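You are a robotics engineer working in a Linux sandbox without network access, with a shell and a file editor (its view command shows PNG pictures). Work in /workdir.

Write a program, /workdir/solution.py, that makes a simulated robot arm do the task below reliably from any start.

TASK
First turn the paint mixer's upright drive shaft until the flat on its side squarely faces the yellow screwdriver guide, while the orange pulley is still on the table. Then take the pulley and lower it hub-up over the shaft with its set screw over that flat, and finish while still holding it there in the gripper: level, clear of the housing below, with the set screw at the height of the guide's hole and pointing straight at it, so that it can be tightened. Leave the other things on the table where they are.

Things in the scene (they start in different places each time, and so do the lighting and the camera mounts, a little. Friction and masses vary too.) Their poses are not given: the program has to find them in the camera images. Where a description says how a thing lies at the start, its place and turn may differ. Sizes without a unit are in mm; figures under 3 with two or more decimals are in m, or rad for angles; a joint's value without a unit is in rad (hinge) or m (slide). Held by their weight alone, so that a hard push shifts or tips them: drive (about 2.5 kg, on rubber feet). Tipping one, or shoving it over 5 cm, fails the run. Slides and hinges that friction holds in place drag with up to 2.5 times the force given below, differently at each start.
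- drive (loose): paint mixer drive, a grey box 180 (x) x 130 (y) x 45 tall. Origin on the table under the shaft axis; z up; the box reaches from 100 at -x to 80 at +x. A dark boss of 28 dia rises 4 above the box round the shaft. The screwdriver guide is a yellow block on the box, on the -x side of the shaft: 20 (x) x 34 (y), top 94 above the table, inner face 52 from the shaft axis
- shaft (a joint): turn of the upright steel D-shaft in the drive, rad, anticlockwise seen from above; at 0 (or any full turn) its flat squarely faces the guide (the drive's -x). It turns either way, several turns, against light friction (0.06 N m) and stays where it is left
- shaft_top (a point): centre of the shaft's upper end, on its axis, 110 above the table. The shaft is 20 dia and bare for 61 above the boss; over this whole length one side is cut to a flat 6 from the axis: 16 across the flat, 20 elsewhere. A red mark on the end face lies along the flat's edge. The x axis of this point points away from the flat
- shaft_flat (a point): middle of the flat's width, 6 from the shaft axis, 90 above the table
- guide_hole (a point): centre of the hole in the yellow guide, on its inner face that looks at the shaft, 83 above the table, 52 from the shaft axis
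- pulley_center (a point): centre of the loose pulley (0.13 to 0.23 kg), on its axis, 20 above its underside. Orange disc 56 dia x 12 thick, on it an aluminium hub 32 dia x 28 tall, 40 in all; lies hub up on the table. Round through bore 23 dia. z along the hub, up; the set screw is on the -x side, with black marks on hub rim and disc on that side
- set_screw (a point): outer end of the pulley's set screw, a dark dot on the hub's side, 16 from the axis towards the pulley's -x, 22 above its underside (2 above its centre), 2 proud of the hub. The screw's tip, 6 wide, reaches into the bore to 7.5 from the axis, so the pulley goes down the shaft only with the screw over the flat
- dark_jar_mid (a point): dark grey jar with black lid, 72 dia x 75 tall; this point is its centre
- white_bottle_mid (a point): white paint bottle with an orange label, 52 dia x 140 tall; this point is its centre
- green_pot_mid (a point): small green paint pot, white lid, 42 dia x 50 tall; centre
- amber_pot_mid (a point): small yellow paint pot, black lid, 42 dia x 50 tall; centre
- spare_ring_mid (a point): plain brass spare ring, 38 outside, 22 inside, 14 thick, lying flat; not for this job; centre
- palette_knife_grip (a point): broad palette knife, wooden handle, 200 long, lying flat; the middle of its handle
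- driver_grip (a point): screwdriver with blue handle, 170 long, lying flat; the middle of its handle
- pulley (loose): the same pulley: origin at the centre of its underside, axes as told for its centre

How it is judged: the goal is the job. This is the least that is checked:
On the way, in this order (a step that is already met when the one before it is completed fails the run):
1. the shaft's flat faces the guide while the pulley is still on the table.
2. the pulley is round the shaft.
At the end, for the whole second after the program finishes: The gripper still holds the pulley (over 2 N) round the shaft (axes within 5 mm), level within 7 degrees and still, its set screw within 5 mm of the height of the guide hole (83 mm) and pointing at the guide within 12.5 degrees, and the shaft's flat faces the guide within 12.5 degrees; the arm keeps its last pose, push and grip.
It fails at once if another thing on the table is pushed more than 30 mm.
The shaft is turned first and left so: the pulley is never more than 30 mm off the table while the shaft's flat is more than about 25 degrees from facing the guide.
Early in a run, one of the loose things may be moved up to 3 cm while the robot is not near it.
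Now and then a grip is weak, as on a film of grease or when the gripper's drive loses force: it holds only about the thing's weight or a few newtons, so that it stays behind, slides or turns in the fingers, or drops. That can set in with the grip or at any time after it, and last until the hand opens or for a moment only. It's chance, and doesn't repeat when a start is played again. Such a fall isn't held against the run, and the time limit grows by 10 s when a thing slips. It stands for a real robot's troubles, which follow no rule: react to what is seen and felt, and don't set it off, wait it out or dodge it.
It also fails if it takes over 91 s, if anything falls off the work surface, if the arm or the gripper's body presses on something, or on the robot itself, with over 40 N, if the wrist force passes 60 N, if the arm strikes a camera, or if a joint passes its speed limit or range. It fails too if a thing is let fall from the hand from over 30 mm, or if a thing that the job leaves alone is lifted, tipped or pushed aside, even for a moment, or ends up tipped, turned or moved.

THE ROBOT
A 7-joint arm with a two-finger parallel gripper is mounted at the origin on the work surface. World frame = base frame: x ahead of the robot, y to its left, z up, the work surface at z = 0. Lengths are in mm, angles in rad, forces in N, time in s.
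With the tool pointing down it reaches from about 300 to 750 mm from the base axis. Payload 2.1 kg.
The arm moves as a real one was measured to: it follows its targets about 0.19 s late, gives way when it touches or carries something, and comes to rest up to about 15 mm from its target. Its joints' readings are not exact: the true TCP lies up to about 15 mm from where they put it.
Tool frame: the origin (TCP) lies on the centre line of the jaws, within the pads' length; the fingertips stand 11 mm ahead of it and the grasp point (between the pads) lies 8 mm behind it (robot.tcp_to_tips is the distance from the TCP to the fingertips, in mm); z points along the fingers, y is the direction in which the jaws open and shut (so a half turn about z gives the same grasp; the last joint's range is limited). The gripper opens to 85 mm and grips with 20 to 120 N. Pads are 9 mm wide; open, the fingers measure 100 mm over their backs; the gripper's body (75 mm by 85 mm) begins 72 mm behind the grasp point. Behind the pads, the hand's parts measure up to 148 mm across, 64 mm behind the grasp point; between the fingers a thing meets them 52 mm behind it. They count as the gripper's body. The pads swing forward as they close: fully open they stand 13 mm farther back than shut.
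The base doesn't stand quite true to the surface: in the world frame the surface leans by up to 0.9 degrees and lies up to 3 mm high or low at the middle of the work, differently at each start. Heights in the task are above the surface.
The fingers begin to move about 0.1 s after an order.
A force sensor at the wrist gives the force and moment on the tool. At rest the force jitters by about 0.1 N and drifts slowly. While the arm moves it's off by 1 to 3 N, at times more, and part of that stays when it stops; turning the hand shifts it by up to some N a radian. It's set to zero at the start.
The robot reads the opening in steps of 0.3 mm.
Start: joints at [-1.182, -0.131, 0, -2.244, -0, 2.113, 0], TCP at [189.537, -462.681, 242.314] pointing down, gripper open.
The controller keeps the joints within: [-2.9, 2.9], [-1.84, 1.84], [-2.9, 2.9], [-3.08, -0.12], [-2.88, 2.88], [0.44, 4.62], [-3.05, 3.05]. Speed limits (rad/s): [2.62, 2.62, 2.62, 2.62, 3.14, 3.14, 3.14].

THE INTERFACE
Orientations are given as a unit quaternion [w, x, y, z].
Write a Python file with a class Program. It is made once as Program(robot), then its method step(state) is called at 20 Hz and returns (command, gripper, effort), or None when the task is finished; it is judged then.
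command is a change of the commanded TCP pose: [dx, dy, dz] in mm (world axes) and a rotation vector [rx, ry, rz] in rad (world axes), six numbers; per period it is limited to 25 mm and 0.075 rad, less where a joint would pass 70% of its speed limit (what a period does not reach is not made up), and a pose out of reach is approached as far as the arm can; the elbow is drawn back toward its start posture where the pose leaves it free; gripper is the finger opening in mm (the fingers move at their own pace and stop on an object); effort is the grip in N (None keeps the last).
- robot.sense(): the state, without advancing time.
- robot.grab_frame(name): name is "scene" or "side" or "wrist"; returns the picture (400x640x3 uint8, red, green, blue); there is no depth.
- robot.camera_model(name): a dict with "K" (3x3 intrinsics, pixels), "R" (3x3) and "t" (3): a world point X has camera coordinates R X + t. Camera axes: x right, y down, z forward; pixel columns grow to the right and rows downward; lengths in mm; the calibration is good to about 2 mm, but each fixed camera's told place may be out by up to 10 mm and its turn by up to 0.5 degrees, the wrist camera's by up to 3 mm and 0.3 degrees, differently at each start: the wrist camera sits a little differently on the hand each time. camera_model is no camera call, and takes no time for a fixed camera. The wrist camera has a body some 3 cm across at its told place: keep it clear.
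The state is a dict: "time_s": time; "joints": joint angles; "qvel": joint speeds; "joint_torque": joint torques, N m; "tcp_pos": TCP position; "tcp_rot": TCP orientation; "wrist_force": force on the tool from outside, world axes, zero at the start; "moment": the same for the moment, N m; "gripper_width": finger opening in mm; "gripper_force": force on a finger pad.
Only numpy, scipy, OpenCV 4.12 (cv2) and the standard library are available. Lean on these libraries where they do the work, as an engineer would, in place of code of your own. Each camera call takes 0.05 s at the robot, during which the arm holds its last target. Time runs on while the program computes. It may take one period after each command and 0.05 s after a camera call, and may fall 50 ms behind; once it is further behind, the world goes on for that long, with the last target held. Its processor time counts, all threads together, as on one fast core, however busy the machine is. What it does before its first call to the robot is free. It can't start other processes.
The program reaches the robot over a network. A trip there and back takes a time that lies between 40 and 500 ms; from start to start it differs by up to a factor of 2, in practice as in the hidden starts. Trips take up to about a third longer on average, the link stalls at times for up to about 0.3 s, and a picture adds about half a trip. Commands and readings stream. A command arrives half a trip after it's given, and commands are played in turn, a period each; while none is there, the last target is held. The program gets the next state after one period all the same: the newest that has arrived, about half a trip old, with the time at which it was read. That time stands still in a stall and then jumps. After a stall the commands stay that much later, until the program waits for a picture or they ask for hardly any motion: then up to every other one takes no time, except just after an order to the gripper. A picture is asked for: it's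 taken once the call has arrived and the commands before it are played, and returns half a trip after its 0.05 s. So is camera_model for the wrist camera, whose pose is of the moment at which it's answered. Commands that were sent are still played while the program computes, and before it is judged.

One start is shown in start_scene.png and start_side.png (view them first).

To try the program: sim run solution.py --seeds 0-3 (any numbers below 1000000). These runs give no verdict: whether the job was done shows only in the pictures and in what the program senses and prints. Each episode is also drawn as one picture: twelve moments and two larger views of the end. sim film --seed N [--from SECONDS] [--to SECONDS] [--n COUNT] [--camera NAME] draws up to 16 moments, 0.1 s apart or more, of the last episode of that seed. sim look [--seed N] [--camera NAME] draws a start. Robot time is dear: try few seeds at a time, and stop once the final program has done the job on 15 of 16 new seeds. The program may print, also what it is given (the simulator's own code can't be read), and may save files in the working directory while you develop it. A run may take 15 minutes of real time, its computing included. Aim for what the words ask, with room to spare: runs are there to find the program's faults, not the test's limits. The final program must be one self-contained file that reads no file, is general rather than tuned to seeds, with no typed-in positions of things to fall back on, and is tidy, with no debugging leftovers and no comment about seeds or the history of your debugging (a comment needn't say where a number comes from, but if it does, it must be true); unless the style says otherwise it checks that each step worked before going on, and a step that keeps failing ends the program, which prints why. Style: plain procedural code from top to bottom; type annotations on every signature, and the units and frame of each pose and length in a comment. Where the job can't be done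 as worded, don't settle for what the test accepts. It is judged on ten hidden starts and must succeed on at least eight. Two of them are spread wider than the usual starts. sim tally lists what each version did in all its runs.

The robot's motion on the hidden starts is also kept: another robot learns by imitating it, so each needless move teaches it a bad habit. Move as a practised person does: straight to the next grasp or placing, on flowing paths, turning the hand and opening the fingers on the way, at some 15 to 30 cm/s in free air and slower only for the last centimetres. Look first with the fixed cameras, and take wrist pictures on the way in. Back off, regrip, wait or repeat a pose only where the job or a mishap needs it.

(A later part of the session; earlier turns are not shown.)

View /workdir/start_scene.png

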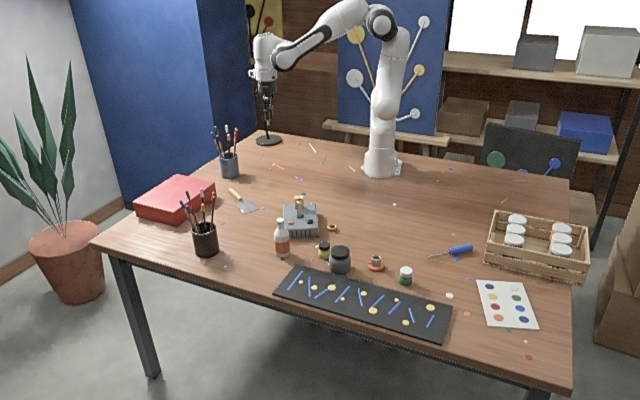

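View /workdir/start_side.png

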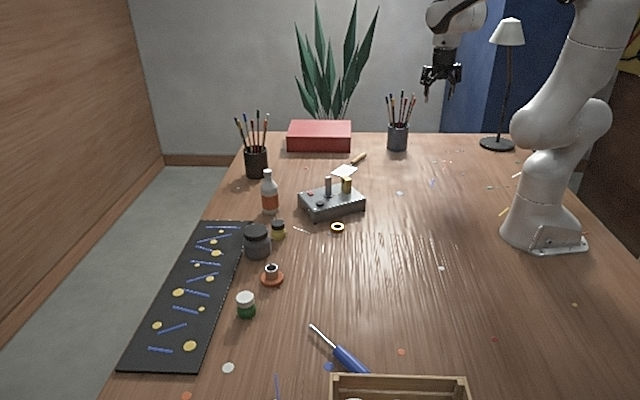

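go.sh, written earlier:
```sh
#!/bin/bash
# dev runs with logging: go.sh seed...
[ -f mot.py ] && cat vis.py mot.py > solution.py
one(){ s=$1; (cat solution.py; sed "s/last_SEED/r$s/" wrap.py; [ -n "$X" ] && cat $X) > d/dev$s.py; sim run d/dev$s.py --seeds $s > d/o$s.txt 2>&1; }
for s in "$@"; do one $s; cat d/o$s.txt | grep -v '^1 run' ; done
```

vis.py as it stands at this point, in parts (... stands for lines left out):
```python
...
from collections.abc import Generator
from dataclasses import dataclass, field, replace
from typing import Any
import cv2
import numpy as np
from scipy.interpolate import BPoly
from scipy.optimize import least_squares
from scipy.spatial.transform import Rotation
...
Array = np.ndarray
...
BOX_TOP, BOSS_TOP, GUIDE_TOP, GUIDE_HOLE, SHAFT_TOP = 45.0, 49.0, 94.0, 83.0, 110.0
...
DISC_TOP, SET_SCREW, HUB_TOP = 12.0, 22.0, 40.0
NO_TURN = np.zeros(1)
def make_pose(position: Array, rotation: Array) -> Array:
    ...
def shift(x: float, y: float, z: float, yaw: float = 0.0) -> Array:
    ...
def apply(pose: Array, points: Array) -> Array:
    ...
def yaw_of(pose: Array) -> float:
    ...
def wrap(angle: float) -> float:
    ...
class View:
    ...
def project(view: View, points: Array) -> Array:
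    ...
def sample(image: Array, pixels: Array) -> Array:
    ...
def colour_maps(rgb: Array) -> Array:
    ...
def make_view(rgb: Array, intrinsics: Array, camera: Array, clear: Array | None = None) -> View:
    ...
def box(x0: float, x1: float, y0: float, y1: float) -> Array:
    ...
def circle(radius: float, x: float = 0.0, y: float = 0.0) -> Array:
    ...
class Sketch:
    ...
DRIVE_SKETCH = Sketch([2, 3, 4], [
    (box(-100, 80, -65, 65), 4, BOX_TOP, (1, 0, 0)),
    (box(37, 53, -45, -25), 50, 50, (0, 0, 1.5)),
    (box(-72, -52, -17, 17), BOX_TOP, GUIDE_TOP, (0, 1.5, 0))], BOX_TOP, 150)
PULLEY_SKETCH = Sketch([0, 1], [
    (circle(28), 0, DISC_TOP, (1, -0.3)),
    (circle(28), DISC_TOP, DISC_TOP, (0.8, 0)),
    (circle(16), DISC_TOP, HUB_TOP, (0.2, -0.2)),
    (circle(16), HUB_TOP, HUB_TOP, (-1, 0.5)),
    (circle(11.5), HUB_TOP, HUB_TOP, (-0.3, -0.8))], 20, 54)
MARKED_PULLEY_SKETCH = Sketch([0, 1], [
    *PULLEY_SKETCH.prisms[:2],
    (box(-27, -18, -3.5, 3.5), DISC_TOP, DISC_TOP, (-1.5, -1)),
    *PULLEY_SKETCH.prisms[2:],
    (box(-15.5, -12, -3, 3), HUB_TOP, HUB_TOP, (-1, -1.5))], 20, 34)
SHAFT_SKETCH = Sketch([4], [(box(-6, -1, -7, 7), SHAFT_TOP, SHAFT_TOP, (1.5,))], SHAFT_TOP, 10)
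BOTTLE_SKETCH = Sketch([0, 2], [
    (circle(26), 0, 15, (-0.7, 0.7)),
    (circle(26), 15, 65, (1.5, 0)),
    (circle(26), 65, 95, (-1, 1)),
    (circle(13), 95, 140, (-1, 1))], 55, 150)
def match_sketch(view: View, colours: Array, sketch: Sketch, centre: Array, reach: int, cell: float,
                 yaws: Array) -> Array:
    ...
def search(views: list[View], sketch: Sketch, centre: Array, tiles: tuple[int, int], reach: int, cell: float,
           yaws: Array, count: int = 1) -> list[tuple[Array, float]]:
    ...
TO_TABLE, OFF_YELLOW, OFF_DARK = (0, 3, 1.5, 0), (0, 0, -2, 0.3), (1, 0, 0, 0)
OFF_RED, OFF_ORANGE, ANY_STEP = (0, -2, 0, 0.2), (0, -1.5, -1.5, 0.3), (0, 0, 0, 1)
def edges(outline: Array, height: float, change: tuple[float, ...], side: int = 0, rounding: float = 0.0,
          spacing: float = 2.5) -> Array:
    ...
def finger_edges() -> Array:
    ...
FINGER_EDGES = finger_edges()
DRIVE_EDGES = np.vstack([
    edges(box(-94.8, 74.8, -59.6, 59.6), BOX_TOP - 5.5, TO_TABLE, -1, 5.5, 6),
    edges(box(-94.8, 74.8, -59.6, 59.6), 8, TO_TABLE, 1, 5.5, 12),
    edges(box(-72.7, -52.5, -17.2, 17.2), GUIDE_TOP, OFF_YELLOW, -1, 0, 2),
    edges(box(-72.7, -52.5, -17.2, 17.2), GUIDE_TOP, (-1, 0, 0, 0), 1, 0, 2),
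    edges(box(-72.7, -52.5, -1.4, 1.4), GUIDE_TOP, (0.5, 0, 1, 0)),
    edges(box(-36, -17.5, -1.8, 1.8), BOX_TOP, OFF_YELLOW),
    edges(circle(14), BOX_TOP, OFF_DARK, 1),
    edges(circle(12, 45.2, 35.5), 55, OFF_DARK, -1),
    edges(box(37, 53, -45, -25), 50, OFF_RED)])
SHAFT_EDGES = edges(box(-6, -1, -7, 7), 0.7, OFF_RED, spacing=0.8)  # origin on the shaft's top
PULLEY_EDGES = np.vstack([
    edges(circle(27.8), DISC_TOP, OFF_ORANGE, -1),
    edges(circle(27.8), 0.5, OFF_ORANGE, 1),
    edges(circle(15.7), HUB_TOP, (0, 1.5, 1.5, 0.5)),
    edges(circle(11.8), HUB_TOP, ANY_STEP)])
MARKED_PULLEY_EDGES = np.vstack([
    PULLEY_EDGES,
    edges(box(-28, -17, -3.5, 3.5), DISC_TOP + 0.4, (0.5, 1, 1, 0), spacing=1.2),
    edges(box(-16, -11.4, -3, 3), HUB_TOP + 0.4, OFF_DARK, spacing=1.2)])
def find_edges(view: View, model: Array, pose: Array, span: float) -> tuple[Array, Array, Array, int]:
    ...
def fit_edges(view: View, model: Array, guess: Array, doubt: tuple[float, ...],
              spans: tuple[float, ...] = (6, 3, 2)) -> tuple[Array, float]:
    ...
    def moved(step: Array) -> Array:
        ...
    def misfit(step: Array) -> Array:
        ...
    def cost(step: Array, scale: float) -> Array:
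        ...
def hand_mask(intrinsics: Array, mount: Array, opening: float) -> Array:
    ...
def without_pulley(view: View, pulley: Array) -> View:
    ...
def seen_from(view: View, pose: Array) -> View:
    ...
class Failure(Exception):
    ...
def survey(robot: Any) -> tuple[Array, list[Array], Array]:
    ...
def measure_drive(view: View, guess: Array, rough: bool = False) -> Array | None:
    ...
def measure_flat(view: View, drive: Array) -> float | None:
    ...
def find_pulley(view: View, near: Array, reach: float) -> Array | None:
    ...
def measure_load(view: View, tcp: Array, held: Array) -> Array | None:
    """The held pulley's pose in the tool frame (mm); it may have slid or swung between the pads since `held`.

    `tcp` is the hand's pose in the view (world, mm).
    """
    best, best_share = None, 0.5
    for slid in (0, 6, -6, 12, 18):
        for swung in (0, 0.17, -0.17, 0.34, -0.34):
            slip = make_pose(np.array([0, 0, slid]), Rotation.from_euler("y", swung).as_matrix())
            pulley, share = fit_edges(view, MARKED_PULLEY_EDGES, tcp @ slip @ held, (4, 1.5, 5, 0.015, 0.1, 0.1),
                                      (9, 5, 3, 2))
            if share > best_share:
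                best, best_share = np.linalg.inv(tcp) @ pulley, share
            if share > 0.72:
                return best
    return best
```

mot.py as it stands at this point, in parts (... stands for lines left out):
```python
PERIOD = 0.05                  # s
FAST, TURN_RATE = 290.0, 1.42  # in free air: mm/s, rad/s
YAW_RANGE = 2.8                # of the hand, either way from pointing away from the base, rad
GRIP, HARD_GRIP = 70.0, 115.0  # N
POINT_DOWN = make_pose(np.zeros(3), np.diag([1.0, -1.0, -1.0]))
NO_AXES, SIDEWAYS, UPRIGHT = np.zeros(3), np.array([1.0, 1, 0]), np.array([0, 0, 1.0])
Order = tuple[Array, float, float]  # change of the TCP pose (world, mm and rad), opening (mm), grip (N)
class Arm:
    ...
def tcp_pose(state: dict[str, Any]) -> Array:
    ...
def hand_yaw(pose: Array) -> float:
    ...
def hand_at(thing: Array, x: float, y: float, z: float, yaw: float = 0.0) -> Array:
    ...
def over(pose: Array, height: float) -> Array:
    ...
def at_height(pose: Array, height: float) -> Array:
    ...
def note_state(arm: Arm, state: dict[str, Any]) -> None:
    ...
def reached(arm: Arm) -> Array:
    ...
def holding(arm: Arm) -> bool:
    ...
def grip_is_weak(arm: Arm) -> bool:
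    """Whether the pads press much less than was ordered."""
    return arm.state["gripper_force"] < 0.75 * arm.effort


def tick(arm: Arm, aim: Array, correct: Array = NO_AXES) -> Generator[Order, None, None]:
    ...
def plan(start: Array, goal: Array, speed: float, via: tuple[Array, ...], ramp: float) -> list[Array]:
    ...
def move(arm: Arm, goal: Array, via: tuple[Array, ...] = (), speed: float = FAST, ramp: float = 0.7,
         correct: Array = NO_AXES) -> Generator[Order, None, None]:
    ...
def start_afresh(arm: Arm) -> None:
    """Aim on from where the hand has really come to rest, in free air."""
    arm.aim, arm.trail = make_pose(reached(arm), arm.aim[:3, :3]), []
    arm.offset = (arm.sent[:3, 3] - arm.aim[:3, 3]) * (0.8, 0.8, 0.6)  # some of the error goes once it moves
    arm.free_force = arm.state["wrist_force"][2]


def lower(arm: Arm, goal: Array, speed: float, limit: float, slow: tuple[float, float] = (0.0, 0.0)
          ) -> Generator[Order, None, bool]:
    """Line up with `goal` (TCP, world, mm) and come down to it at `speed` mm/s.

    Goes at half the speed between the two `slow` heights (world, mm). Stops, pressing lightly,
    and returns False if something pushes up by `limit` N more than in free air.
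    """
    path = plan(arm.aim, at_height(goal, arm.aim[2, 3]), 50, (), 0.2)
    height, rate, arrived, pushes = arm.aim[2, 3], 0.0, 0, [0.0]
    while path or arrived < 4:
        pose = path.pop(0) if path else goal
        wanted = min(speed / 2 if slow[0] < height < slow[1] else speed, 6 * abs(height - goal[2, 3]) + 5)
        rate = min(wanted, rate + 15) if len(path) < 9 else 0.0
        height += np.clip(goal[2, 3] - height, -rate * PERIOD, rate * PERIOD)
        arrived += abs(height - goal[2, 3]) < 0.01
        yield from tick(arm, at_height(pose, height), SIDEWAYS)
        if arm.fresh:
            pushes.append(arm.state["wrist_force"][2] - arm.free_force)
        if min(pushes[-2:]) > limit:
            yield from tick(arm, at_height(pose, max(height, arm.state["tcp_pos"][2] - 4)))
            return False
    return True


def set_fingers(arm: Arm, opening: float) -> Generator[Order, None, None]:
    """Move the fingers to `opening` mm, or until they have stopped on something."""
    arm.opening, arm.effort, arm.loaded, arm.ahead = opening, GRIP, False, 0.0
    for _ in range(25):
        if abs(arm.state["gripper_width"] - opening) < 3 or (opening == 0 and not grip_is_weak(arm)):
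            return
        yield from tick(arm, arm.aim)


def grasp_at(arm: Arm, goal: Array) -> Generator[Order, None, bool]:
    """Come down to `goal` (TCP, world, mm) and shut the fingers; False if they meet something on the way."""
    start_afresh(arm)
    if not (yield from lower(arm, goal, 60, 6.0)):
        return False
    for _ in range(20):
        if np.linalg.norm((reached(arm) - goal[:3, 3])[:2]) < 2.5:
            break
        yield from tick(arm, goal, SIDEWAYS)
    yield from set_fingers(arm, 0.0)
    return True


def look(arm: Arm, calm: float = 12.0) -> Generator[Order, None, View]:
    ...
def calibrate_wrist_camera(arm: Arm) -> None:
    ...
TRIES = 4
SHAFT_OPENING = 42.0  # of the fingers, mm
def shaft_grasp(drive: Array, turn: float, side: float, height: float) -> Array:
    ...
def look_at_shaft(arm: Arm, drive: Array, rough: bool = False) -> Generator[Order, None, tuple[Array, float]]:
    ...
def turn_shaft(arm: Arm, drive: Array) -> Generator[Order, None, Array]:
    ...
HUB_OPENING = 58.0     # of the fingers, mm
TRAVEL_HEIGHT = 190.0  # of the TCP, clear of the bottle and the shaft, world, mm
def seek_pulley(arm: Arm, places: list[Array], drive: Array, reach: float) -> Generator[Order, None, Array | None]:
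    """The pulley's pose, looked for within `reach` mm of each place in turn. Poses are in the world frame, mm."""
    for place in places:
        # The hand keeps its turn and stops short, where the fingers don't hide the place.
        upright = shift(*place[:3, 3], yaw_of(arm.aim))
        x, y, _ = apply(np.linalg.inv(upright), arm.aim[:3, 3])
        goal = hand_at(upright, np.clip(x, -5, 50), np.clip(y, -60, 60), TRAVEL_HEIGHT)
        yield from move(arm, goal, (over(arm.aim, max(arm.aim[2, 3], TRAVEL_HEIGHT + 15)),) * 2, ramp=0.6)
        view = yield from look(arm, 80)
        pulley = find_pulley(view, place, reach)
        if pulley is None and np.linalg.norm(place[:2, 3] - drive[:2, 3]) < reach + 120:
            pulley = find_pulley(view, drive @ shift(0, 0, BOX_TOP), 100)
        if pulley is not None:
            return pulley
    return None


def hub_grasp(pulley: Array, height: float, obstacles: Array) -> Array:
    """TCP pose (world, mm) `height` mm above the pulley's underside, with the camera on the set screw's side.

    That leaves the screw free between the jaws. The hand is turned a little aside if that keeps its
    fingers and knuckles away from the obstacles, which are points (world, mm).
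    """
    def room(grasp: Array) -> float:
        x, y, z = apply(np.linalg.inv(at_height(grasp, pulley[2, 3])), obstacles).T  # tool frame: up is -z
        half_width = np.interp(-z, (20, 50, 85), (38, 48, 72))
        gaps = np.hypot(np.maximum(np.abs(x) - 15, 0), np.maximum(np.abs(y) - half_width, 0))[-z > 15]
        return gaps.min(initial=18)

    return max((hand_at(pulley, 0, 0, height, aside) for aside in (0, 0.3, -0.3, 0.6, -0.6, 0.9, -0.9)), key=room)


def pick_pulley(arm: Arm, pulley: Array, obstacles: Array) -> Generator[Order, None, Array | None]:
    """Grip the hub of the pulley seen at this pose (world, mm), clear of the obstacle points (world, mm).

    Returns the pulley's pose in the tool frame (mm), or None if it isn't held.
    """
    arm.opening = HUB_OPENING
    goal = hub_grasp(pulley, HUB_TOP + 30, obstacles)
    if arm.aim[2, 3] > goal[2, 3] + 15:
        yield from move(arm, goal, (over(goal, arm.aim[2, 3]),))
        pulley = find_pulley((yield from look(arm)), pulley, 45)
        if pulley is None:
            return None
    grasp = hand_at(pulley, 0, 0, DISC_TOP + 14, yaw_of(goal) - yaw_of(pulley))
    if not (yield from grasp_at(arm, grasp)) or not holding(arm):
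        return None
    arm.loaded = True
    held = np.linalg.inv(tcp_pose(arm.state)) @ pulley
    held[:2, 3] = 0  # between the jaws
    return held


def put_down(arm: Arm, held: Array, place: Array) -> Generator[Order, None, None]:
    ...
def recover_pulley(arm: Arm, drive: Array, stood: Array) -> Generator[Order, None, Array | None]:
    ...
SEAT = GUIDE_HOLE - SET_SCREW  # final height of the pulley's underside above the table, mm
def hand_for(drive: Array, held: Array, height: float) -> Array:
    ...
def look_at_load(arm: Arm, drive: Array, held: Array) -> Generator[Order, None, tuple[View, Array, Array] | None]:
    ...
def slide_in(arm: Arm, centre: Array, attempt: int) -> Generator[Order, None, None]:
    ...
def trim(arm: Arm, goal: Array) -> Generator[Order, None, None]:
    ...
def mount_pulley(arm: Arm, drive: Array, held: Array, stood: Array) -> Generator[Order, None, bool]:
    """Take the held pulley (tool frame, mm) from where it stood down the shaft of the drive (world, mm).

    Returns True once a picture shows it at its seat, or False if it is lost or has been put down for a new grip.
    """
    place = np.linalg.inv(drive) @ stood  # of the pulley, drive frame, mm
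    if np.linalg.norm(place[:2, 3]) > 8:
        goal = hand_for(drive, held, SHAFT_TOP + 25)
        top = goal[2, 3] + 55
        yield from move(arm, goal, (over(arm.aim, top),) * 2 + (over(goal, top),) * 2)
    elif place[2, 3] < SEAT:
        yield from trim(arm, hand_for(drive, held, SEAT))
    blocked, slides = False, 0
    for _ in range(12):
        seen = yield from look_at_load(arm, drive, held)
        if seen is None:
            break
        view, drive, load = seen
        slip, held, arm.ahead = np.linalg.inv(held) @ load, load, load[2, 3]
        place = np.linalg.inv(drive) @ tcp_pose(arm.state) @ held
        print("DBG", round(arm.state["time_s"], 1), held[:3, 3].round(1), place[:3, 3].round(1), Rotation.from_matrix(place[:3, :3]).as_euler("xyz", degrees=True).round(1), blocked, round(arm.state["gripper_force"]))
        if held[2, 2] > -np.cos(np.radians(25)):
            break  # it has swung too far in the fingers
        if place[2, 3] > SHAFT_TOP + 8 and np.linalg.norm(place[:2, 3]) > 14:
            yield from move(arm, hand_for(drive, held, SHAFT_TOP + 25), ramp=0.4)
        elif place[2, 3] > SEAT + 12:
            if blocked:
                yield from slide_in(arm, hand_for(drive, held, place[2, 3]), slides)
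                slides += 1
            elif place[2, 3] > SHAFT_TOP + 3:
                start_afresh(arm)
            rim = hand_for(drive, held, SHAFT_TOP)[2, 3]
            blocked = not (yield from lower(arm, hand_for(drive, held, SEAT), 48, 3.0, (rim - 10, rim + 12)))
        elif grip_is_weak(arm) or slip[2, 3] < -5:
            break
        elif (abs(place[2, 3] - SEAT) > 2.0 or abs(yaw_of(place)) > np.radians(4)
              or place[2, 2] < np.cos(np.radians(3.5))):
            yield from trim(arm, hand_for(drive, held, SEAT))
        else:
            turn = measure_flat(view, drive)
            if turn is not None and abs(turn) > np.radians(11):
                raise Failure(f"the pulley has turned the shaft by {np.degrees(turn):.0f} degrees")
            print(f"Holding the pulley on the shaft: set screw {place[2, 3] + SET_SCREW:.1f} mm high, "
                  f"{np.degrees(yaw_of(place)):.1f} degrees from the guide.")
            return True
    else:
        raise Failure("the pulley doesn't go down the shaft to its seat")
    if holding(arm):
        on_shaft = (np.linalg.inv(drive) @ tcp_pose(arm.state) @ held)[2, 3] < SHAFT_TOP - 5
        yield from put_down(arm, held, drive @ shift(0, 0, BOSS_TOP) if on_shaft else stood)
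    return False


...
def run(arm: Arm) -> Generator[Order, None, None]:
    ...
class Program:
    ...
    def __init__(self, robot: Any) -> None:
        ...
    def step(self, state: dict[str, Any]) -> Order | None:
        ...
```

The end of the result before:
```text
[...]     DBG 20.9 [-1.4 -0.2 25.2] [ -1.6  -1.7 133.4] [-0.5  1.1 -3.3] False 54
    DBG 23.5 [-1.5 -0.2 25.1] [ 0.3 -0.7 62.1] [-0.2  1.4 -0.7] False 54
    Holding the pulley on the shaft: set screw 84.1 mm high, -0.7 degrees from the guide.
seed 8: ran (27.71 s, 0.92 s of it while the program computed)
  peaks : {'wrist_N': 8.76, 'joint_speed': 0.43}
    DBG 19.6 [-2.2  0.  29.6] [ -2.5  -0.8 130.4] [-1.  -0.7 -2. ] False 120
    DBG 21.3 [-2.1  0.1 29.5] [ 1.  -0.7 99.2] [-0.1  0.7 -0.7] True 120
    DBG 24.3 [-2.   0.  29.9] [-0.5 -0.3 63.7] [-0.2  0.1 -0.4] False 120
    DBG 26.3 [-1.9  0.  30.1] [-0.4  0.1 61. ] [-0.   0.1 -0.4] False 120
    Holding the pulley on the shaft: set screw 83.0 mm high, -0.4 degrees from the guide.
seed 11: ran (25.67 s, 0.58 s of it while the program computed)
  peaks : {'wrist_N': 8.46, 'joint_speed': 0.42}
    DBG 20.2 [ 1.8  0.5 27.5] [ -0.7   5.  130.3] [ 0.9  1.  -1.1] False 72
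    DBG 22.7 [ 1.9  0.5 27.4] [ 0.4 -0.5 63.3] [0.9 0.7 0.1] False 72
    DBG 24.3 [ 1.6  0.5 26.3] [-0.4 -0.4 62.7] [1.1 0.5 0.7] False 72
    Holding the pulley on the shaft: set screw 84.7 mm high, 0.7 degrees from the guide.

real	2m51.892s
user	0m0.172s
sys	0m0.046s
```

```bash
cd /workdir; python3 an.py 8; cp d/m2.png d/m3.png;  python3 an.py 6 | grep -v SHAFT
```

View /workdir/d/m3.png

View /workdir/d/m2.png

```text
2 0.0 FINGER_EDGES [ 1.    0.46 -0.58  0.07 -0.03  0.05] 0.99 
3 3.51 DRIVE_EDGES [ 550.11 -163.29    3.34   -1.6     0.36   16.44] 0.91 [ 549.91 -160.15  113.29]
3 3.51 SHAFT_EDGES [  0.36   0.23 109.78   0.     0.   172.99] 1.0 
4 5.72 DRIVE_EDGES [ 552.63 -162.3     3.9    -1.29   -0.     16.72] 0.91 [ 551.91 -159.93  113.87]
4 5.72 SHAFT_EDGES [  0.46   1.07 109.98   0.     0.   173.45] 0.83 
5 10.71 DRIVE_EDGES [ 552.6  -160.48    4.35   -1.28   -0.     17.36] 0.85 [ 551.86 -158.13  114.32]
5 10.71 SHAFT_EDGES [  0.    -0.51 109.78   0.     0.     1.04] 0.85 
6 13.01 PULLEY_EDGES [576.59 138.83  -2.79  -0.76  -0.76   0.01] 0.93 
6 13.01 MARKED_PULLEY_EDGES [576.91 138.66  -3.4   -0.23  -1.46 -35.87] 0.87 
7 15.04 PULLEY_EDGES [575.45 141.11   0.67  -0.12  -0.91 -35.87] 0.84 
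7 15.04 MARKED_PULLEY_EDGES [575.2  141.19   0.96  -0.27  -0.78 -36.03] 0.81 
8 19.56 MARKED_PULLEY_EDGES [ 549.78 -161.02  134.84   -2.32   -0.66   14.99] 0.81 
8 19.56 DRIVE_EDGES [ 552.92 -162.41    4.45   -1.35    0.04   17.03] 0.98 [ 552.24 -159.92  114.42]
9 21.26 MARKED_PULLEY_EDGES [ 551.96 -160.84  109.33   -1.55    0.69   16.27] 0.8 
9 21.26 DRIVE_EDGES [ 551.98 -162.35    4.9    -1.36    0.08   17.03] 0.98 [ 551.36 -159.81  114.87]
10 24.31 MARKED_PULLEY_EDGES [ 551.81 -159.92   68.35   -1.56   -0.01   16.79] 0.71 
10 24.31 MARKED_PULLEY_EDGES [ 551.84 -159.9    68.35   -1.5    -0.08   16.77] 0.69 
10 24.31 MARKED_PULLEY_EDGES [ 551.8  -159.93   68.3    -1.55    0.08   16.76] 0.71 
10 24.31 MARKED_PULLEY_EDGES [ 553.06 -159.71   71.45   -1.15   -7.77   16.22] 0.51 
10 24.31 MARKED_PULLEY_EDGES [ 544.7  -162.76   67.86   -1.08   22.92   15.86] 0.37 
10 24.31 MARKED_PULLEY_EDGES [ 551.81 -159.89   68.17   -1.48    0.1    16.77] 0.7 
10 24.31 MARKED_PULLEY_EDGES [ 553.06 -159.76   70.84   -1.38   -7.24   16.19] 0.51 
10 24.31 MARKED_PULLEY_EDGES [ 551.78 -159.91   68.08   -1.51    0.25   16.77] 0.71 
10 24.31 MARKED_PULLEY_EDGES [ 555.64 -158.72   69.29    0.58  -17.74   15.07] 0.45 
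10 24.31 MARKED_PULLEY_EDGES [ 548.14 -161.67   61.41   -1.83   14.04   14.93] 0.36 
10 24.31 MARKED_PULLEY_EDGES [ 550.84 -160.34   74.22   -1.31   -1.23   17.33] 0.58 
10 24.31 MARKED_PULLEY_EDGES [ 551.75 -159.92   68.64   -1.5    -0.09   16.84] 0.71 
10 24.31 MARKED_PULLEY_EDGES [ 550.37 -160.51   73.63   -1.34    4.79   17.57] 0.47 
10 24.31 MARKED_PULLEY_EDGES [ 561.98 -156.56   61.61   -0.87  -10.34   14.57] 0.36 
10 24.31 MARKED_PULLEY_EDGES [ 549.16 -159.98   57.63   -0.52   22.31   17.55] 0.42 
10 24.31 MARKED_PULLEY_EDGES [ 555.53 -157.87   45.55   -2.22    5.29   16.72] 0.37 
10 24.31 MARKED_PULLEY_EDGES [ 552.75 -159.59   68.45    0.45  -13.08   15.24] 0.49 
10 24.31 MARKED_PULLEY_EDGES [ 554.11 -158.37   46.54   -2.23    6.78   15.24] 0.38 
10 24.31 MARKED_PULLEY_EDGES [ 556.33 -158.63   66.21    0.95  -16.79   14.41] 0.39 
10 24.31 MARKED_PULLEY_EDGES [ 551.76 -159.93   67.93   -1.57    0.36   16.77] 0.69 
10 24.31 MARKED_PULLEY_EDGES [ 554.32 -159.52   61.71    0.55  -11.56   13.64] 0.39 
10 24.31 MARKED_PULLEY_EDGES [ 554.94 -159.33   59.04    0.69  -11.31   13.31] 0.42 
10 24.31 MARKED_PULLEY_EDGES [ 553.99 -158.17   44.6    -2.11    7.82   15.19] 0.39 
10 24.31 MARKED_PULLEY_EDGES [ 554.39 -158.95   67.93    2.01  -21.74   14.1 ] 0.42 
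10 24.31 MARKED_PULLEY_EDGES [ 543.53 -161.85   57.2    -1.91   16.01   17.59] 0.35 
10 24.31 DRIVE_EDGES [ 552.62 -160.99    4.55   -1.38   -0.01   17.17] 0.95 [ 551.83 -158.48  114.52]
11 26.27 MARKED_PULLEY_EDGES [ 551.68 -159.56   66.04   -1.42    0.     16.79] 0.71 
11 26.27 MARKED_PULLEY_EDGES [ 551.63 -159.54   66.14   -1.33    0.05   16.84] 0.71 
11 26.27 MARKED_PULLEY_EDGES [ 551.62 -159.58   66.11   -1.38    0.13   16.79] 0.71 
11 26.27 MARKED_PULLEY_EDGES [ 551.98 -159.69   70.07   -1.33   -4.5    16.68] 0.56 
11 26.27 MARKED_PULLEY_EDGES [ 546.36 -162.02   63.03   -1.25   19.94   15.06] 0.34 
11 26.27 MARKED_PULLEY_EDGES [ 551.72 -159.55   65.84   -1.39    0.09   16.73] 0.72 
11 26.27 DRIVE_EDGES [ 552.57 -160.94    4.46   -1.36   -0.01   17.18] 0.96 [ 551.79 -158.45  114.43]
11 26.27 SHAFT_EDGES [  0.03   0.17 109.91  -0.     0.     1.4 ] 0.87 
2 0.0 FINGER_EDGES [ 0.32 -1.37 -2.06 -0.04 -0.05 -0.06] 0.83 
3 3.39 DRIVE_EDGES [ 540.84 -169.94    5.45   -1.45   -0.02   -7.02] 0.93 [ 541.15 -167.18  115.41]
4 4.95 DRIVE_EDGES [ 540.84 -169.94    5.45   -1.45   -0.02   -7.02] 0.0 [ 541.15 -167.18  115.41]
4 4.95 DRIVE_EDGES [ 525.49 -178.1     6.92   -1.24   -0.14   -6.53] 0.95 [ 525.5  -175.71  116.89]
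5 8.79 DRIVE_EDGES [ 525.02 -176.61    6.95   -1.16    0.1    -6.37] 0.81 [ 525.46 -174.42  116.93]
6 10.85 PULLEY_EDGES [545.14 128.24   1.4   -0.51  -0.26   0.  ] 0.97 
6 10.85 MARKED_PULLEY_EDGES [545.23 128.17   1.7    0.71   0.4  178.04] 0.91 
7 15.67 PULLEY_EDGES [544.29 132.46   3.59   0.3    0.48 178.04] 0.75 
7 15.67 MARKED_PULLEY_EDGES [544.33 132.5    3.68   0.24   0.52 178.11] 0.8 
8 20.88 MARKED_PULLEY_EDGES [ 523.42 -176.72  140.96   -1.71    1.05   -9.65] 0.81 
8 20.88 DRIVE_EDGES [ 524.95 -178.23    7.5    -1.19   -0.     -6.48] 0.96 [ 525.2  -175.95  117.48]
9 23.52 MARKED_PULLEY_EDGES [ 525.23 -175.94   69.72   -1.35    1.19   -7.19] 0.75 
9 23.52 DRIVE_EDGES [ 525.06 -176.44    7.56   -1.17   -0.16   -6.46] 0.93 [ 525.01 -174.18  117.54]
```

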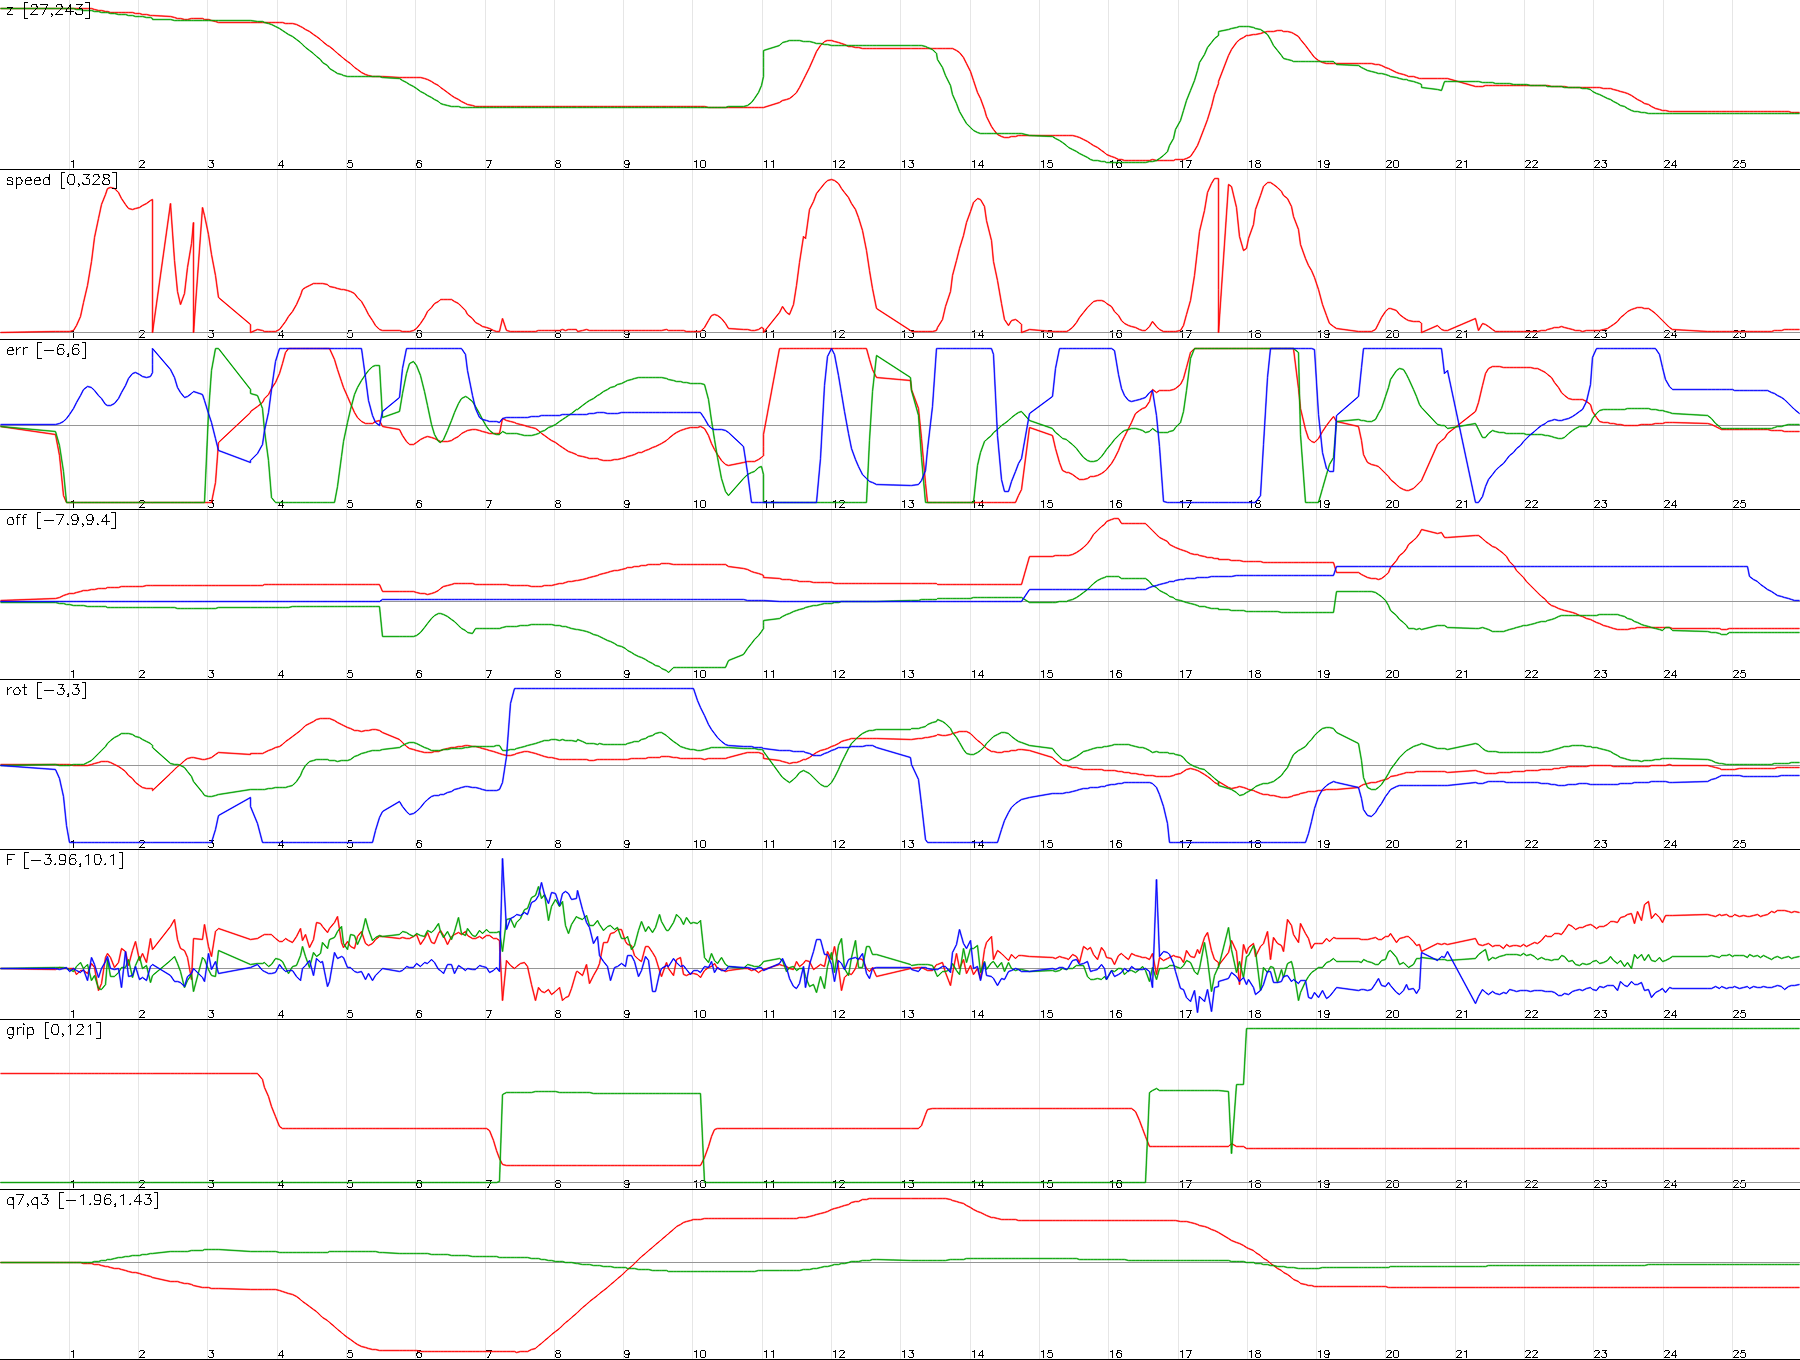

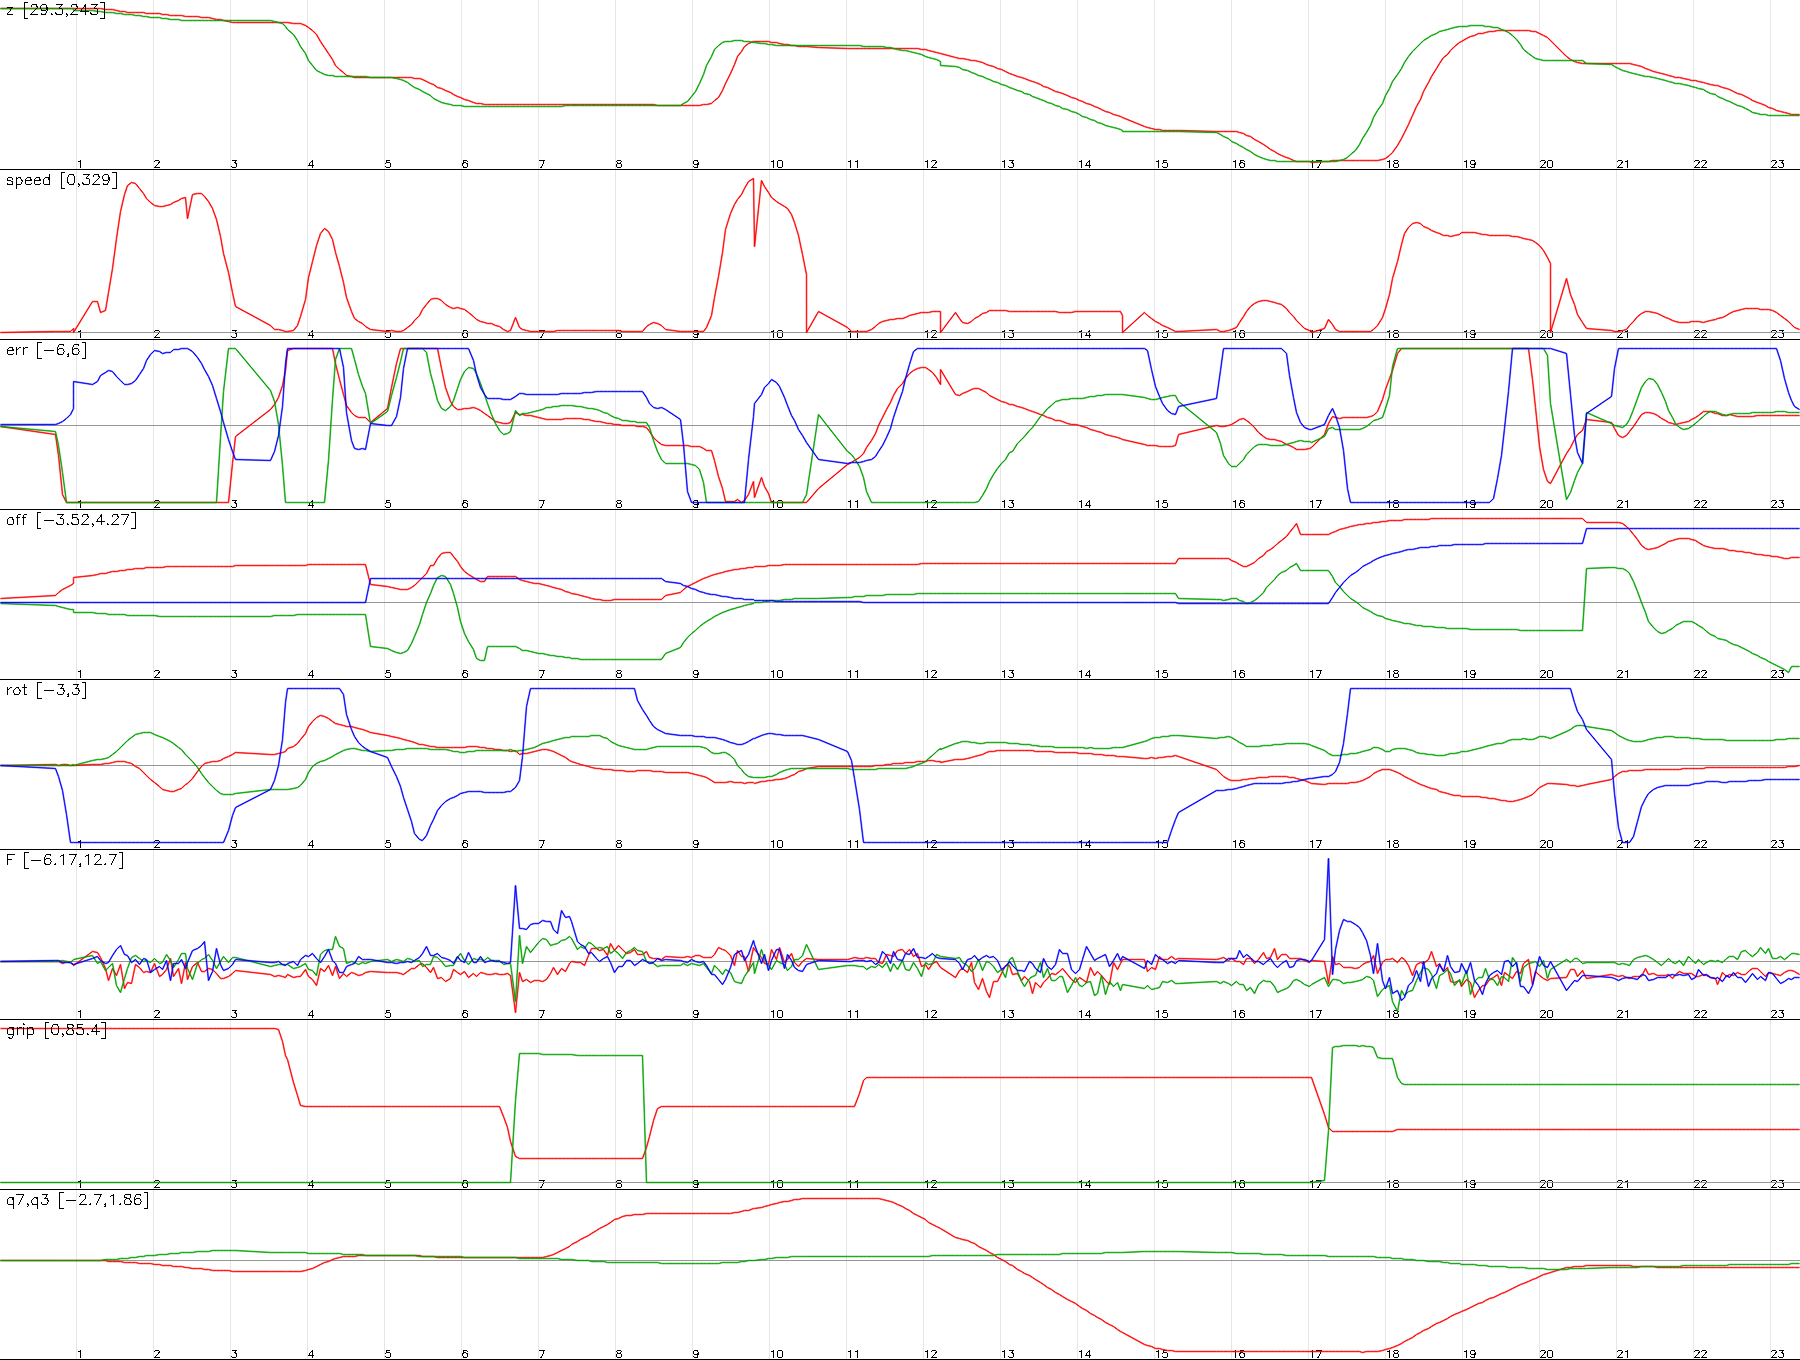

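```bash
cd /workdir; python3 - <<'E'
s=open('vis.py').read()
s=s.replace("(9, 5, 3, 2))\n            if share > best_share","(9, 5, 3, 2, 2))\n            if share > best_share").replace("if share > 0.72","if share > 0.67")
open('vis.py','w').write(s)
s=open('mot.py').read()
def rep(a,b):
    global s
    assert a in s,a
    s=s.replace(a,b)
rep("< 0.75 * arm.effort","< 0.85 * arm.effort")
rep("(opening == 0 and not grip_is_weak(arm))","(opening == 0 and arm.state[\"gripper_force\"] > GRIP / 2)")
rep('''    arm.aim, arm.trail = make_pose(reached(arm), arm.aim[:3, :3]), []
    arm.offset = (arm.sent[:3, 3] - arm.aim[:3, 3]) * (0.8, 0.8, 0.6)  # some of the error goes once it moves
''','''    # Some of the sideways error goes once the arm moves; on the way down only the load's weight makes it sag.
    arm.offset = np.r_[0.8 * (arm.sent[:3, 3] - reached(arm))[:2], 2.2 * arm.loaded]
    arm.aim, arm.trail = make_pose(np.r_[reached(arm)[:2], arm.sent[2, 3] - arm.offset[2]], arm.aim[:3, :3]), []
''')
rep('''    start_afresh(arm)
    if not (yield from lower(arm, goal, 60, 6.0)):''','''    start_afresh(arm)
    goal = at_height(goal @ shift(0, 0, goal[2, 3] - arm.aim[2, 3]), goal[2, 3])  # see `lower`
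    if not (yield from lower(arm, goal, 60, 6.0)):''')
rep('''    and returns False if something pushes up by `limit` N more than in free air.
''','''    and returns False if something pushes up by `limit` N more than in free air.
    The readings tilt the hand by a degree or two but get its travel right, so the goal should lie
    plumb below the point where a thing's axis, as seen, passes the hand's present height.
''')
rep('''        upright = shift(*place[:3, 3], yaw_of(arm.aim))
''','''        upright = shift(*place[:3, 3], yaw_of(arm.aim))
        upright = upright @ shift(0, 0, 0, np.clip(hand_yaw(upright), -1.3, 1.3) - hand_yaw(upright))
''')
rep("# The hand keeps its turn and stops short,","# The hand turns no more than to be ready for any grasp, and stops short,")
a=s.index("def hub_grasp");b=s.index("def pick_pulley")
s=s[:a]+'''def hub_grasp(hand: Array, pulley: Array, height: float, obstacles: Array) -> Array:
    """TCP pose `height` mm above the pulley's underside, with the camera on the set screw's side.

    That leaves the screw free between the jaws. The grasp is turned a little aside if that saves going
    the long way round from `hand`, or keeps the fingers and knuckles away from the obstacle points.
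    Poses and points are in the world frame, mm.
    """
    def cost(grasp: Array) -> float:
        x, y, z = apply(np.linalg.inv(at_height(grasp, pulley[2, 3])), obstacles).T  # tool frame: up is -z
        half_width = np.interp(-z, (20, 50, 85), (38, 48, 72))
        room = np.hypot(np.maximum(np.abs(x) - 15, 0), np.maximum(np.abs(y) - half_width, 0))[-z > 15].min(initial=18)
        aside = abs(wrap(yaw_of(grasp) - yaw_of(pulley)))
        return abs(hand_yaw(grasp) - hand_yaw(hand)) + 3 * aside + 100 * (aside > 0.8) - 0.6 * room

    return min((hand_at(pulley, 0, 0, height, aside) for aside in np.linspace(-0.75, 0.75, 7)), key=cost)


'''+s[b:]
rep("hub_grasp(pulley, HUB_TOP + 30","hub_grasp(arm.aim, pulley, HUB_TOP + 30")
rep('''            if blocked:
                yield from slide_in(arm, hand_for(drive, held, place[2, 3]), slides)
                slides += 1
            elif place[2, 3] > SHAFT_TOP + 3:
                start_afresh(arm)
            rim = hand_for(drive, held, SHAFT_TOP)[2, 3]
            blocked = not (yield from lower(arm, hand_for(drive, held, SEAT), 48, 3.0, (rim - 10, rim + 12)))
''','''            centre, rim, seat = (hand_for(drive, held, height) for height in (place[2, 3], SHAFT_TOP, SEAT))
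            if blocked and arm.state["wrist_force"][2] - arm.free_force > 1.0:
                yield from slide_in(arm, centre, slides)
                slides += 1
            elif place[2, 3] > SHAFT_TOP + 3:
                start_afresh(arm)
            blocked = not (yield from lower(arm, at_height(centre, seat[2, 3]), 48, 3.0, (rim[2, 3] - 8, rim[2, 3] + 14)))
''')
rep("abs(place[2, 3] - SEAT) > 2.0","abs(place[2, 3] - SEAT) > 2.2")
open('mot.py','w').write(s)
E
cat > inj.py <<'E'

_P2=Program
class Program(_P2):
    n=0;t0=None
    def step(s,st):
        o=super().step(st)
        if o is None:return o
        a=s.arm
        if a.loaded and s.t0 is None:s.t0=a.aim[:3,3].copy()
        if s.t0 is not None and (s.n or eval(COND)):
            s.n+=1
            if s.n==1:print('INJECT',st['time_s'],st['tcp_pos'].round())
            if s.n<7:return o[0],40.,o[2]
        return o
E
t(){ (echo "COND='$2'"; cat inj.py) > d/x.py; X=d/x.py ./go.sh $1; }
t 7 'st["tcp_pos"][2]>s.t0[2]+5'
t 9 'np.linalg.norm(st["tcp_pos"][:2]-s.t0[:2])>120'
t 10 'a.ahead>0 and st["tcp_pos"][2]<115'
```

```text
seed 7: ran (29.73 s, 0.82 s of it while the program computed)
  peaks : {'wrist_N': 10.33, 'joint_speed': 0.43}
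    INJECT 17.8417 [ 620. -119.   35.]
    The pulley isn't held properly: fetching it again.
    DBG 25.7 [-1.  -0.3 25. ] [ -4.9   3.2 132.1] [-0.7  1.2 -1.4] False 73
    DBG 28.3 [-1.1 -0.3 24.8] [ 0.8 -0.9 61.3] [-1.   0.1 -0.4] False 73
    Holding the pulley on the shaft: set screw 83.3 mm high, -0.4 degrees from the guide.
seed 9: ran (30.59 s, 0.82 s of it while the program computed)
  peaks : {'wrist_N': 7.71, 'joint_speed': 0.43}
    INJECT 18.65 [657. -48. 197.]
    The pulley isn't held properly: fetching it again.
    DBG 26.5 [ 1.   0.5 25.1] [-1.000e-01  2.900e+00  1.366e+02] [ 1.   0.3 -1. ] False 72
    DBG 29.2 [ 1.   0.4 25.2] [ 0.8 -0.7 60.6] [ 0.5  1.1 -0.8] False 72
    Holding the pulley on the shaft: set screw 82.6 mm high, -0.8 degrees from the guide.
seed 10: ran (30.11 s, 0.68 s of it while the program computed)
  peaks : {'wrist_N': 8.81, 'joint_speed': 0.43}
    DBG 21.6 [-0.2 -0.3 24.7] [ -3.2   3.  135.5] [-0.1  0.9 -2.4] False 72
    INJECT 23.6 [548. 163. 112.]
    The pulley isn't held properly: fetching it again.
    DBG 28.7 [-0.8 -0.3 26.4] [ 1.   0.7 61.3] [-0.4 -0.8 -2. ] False 71
    Holding the pulley on the shaft: set screw 83.3 mm high, -2.0 degrees from the guide.
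```

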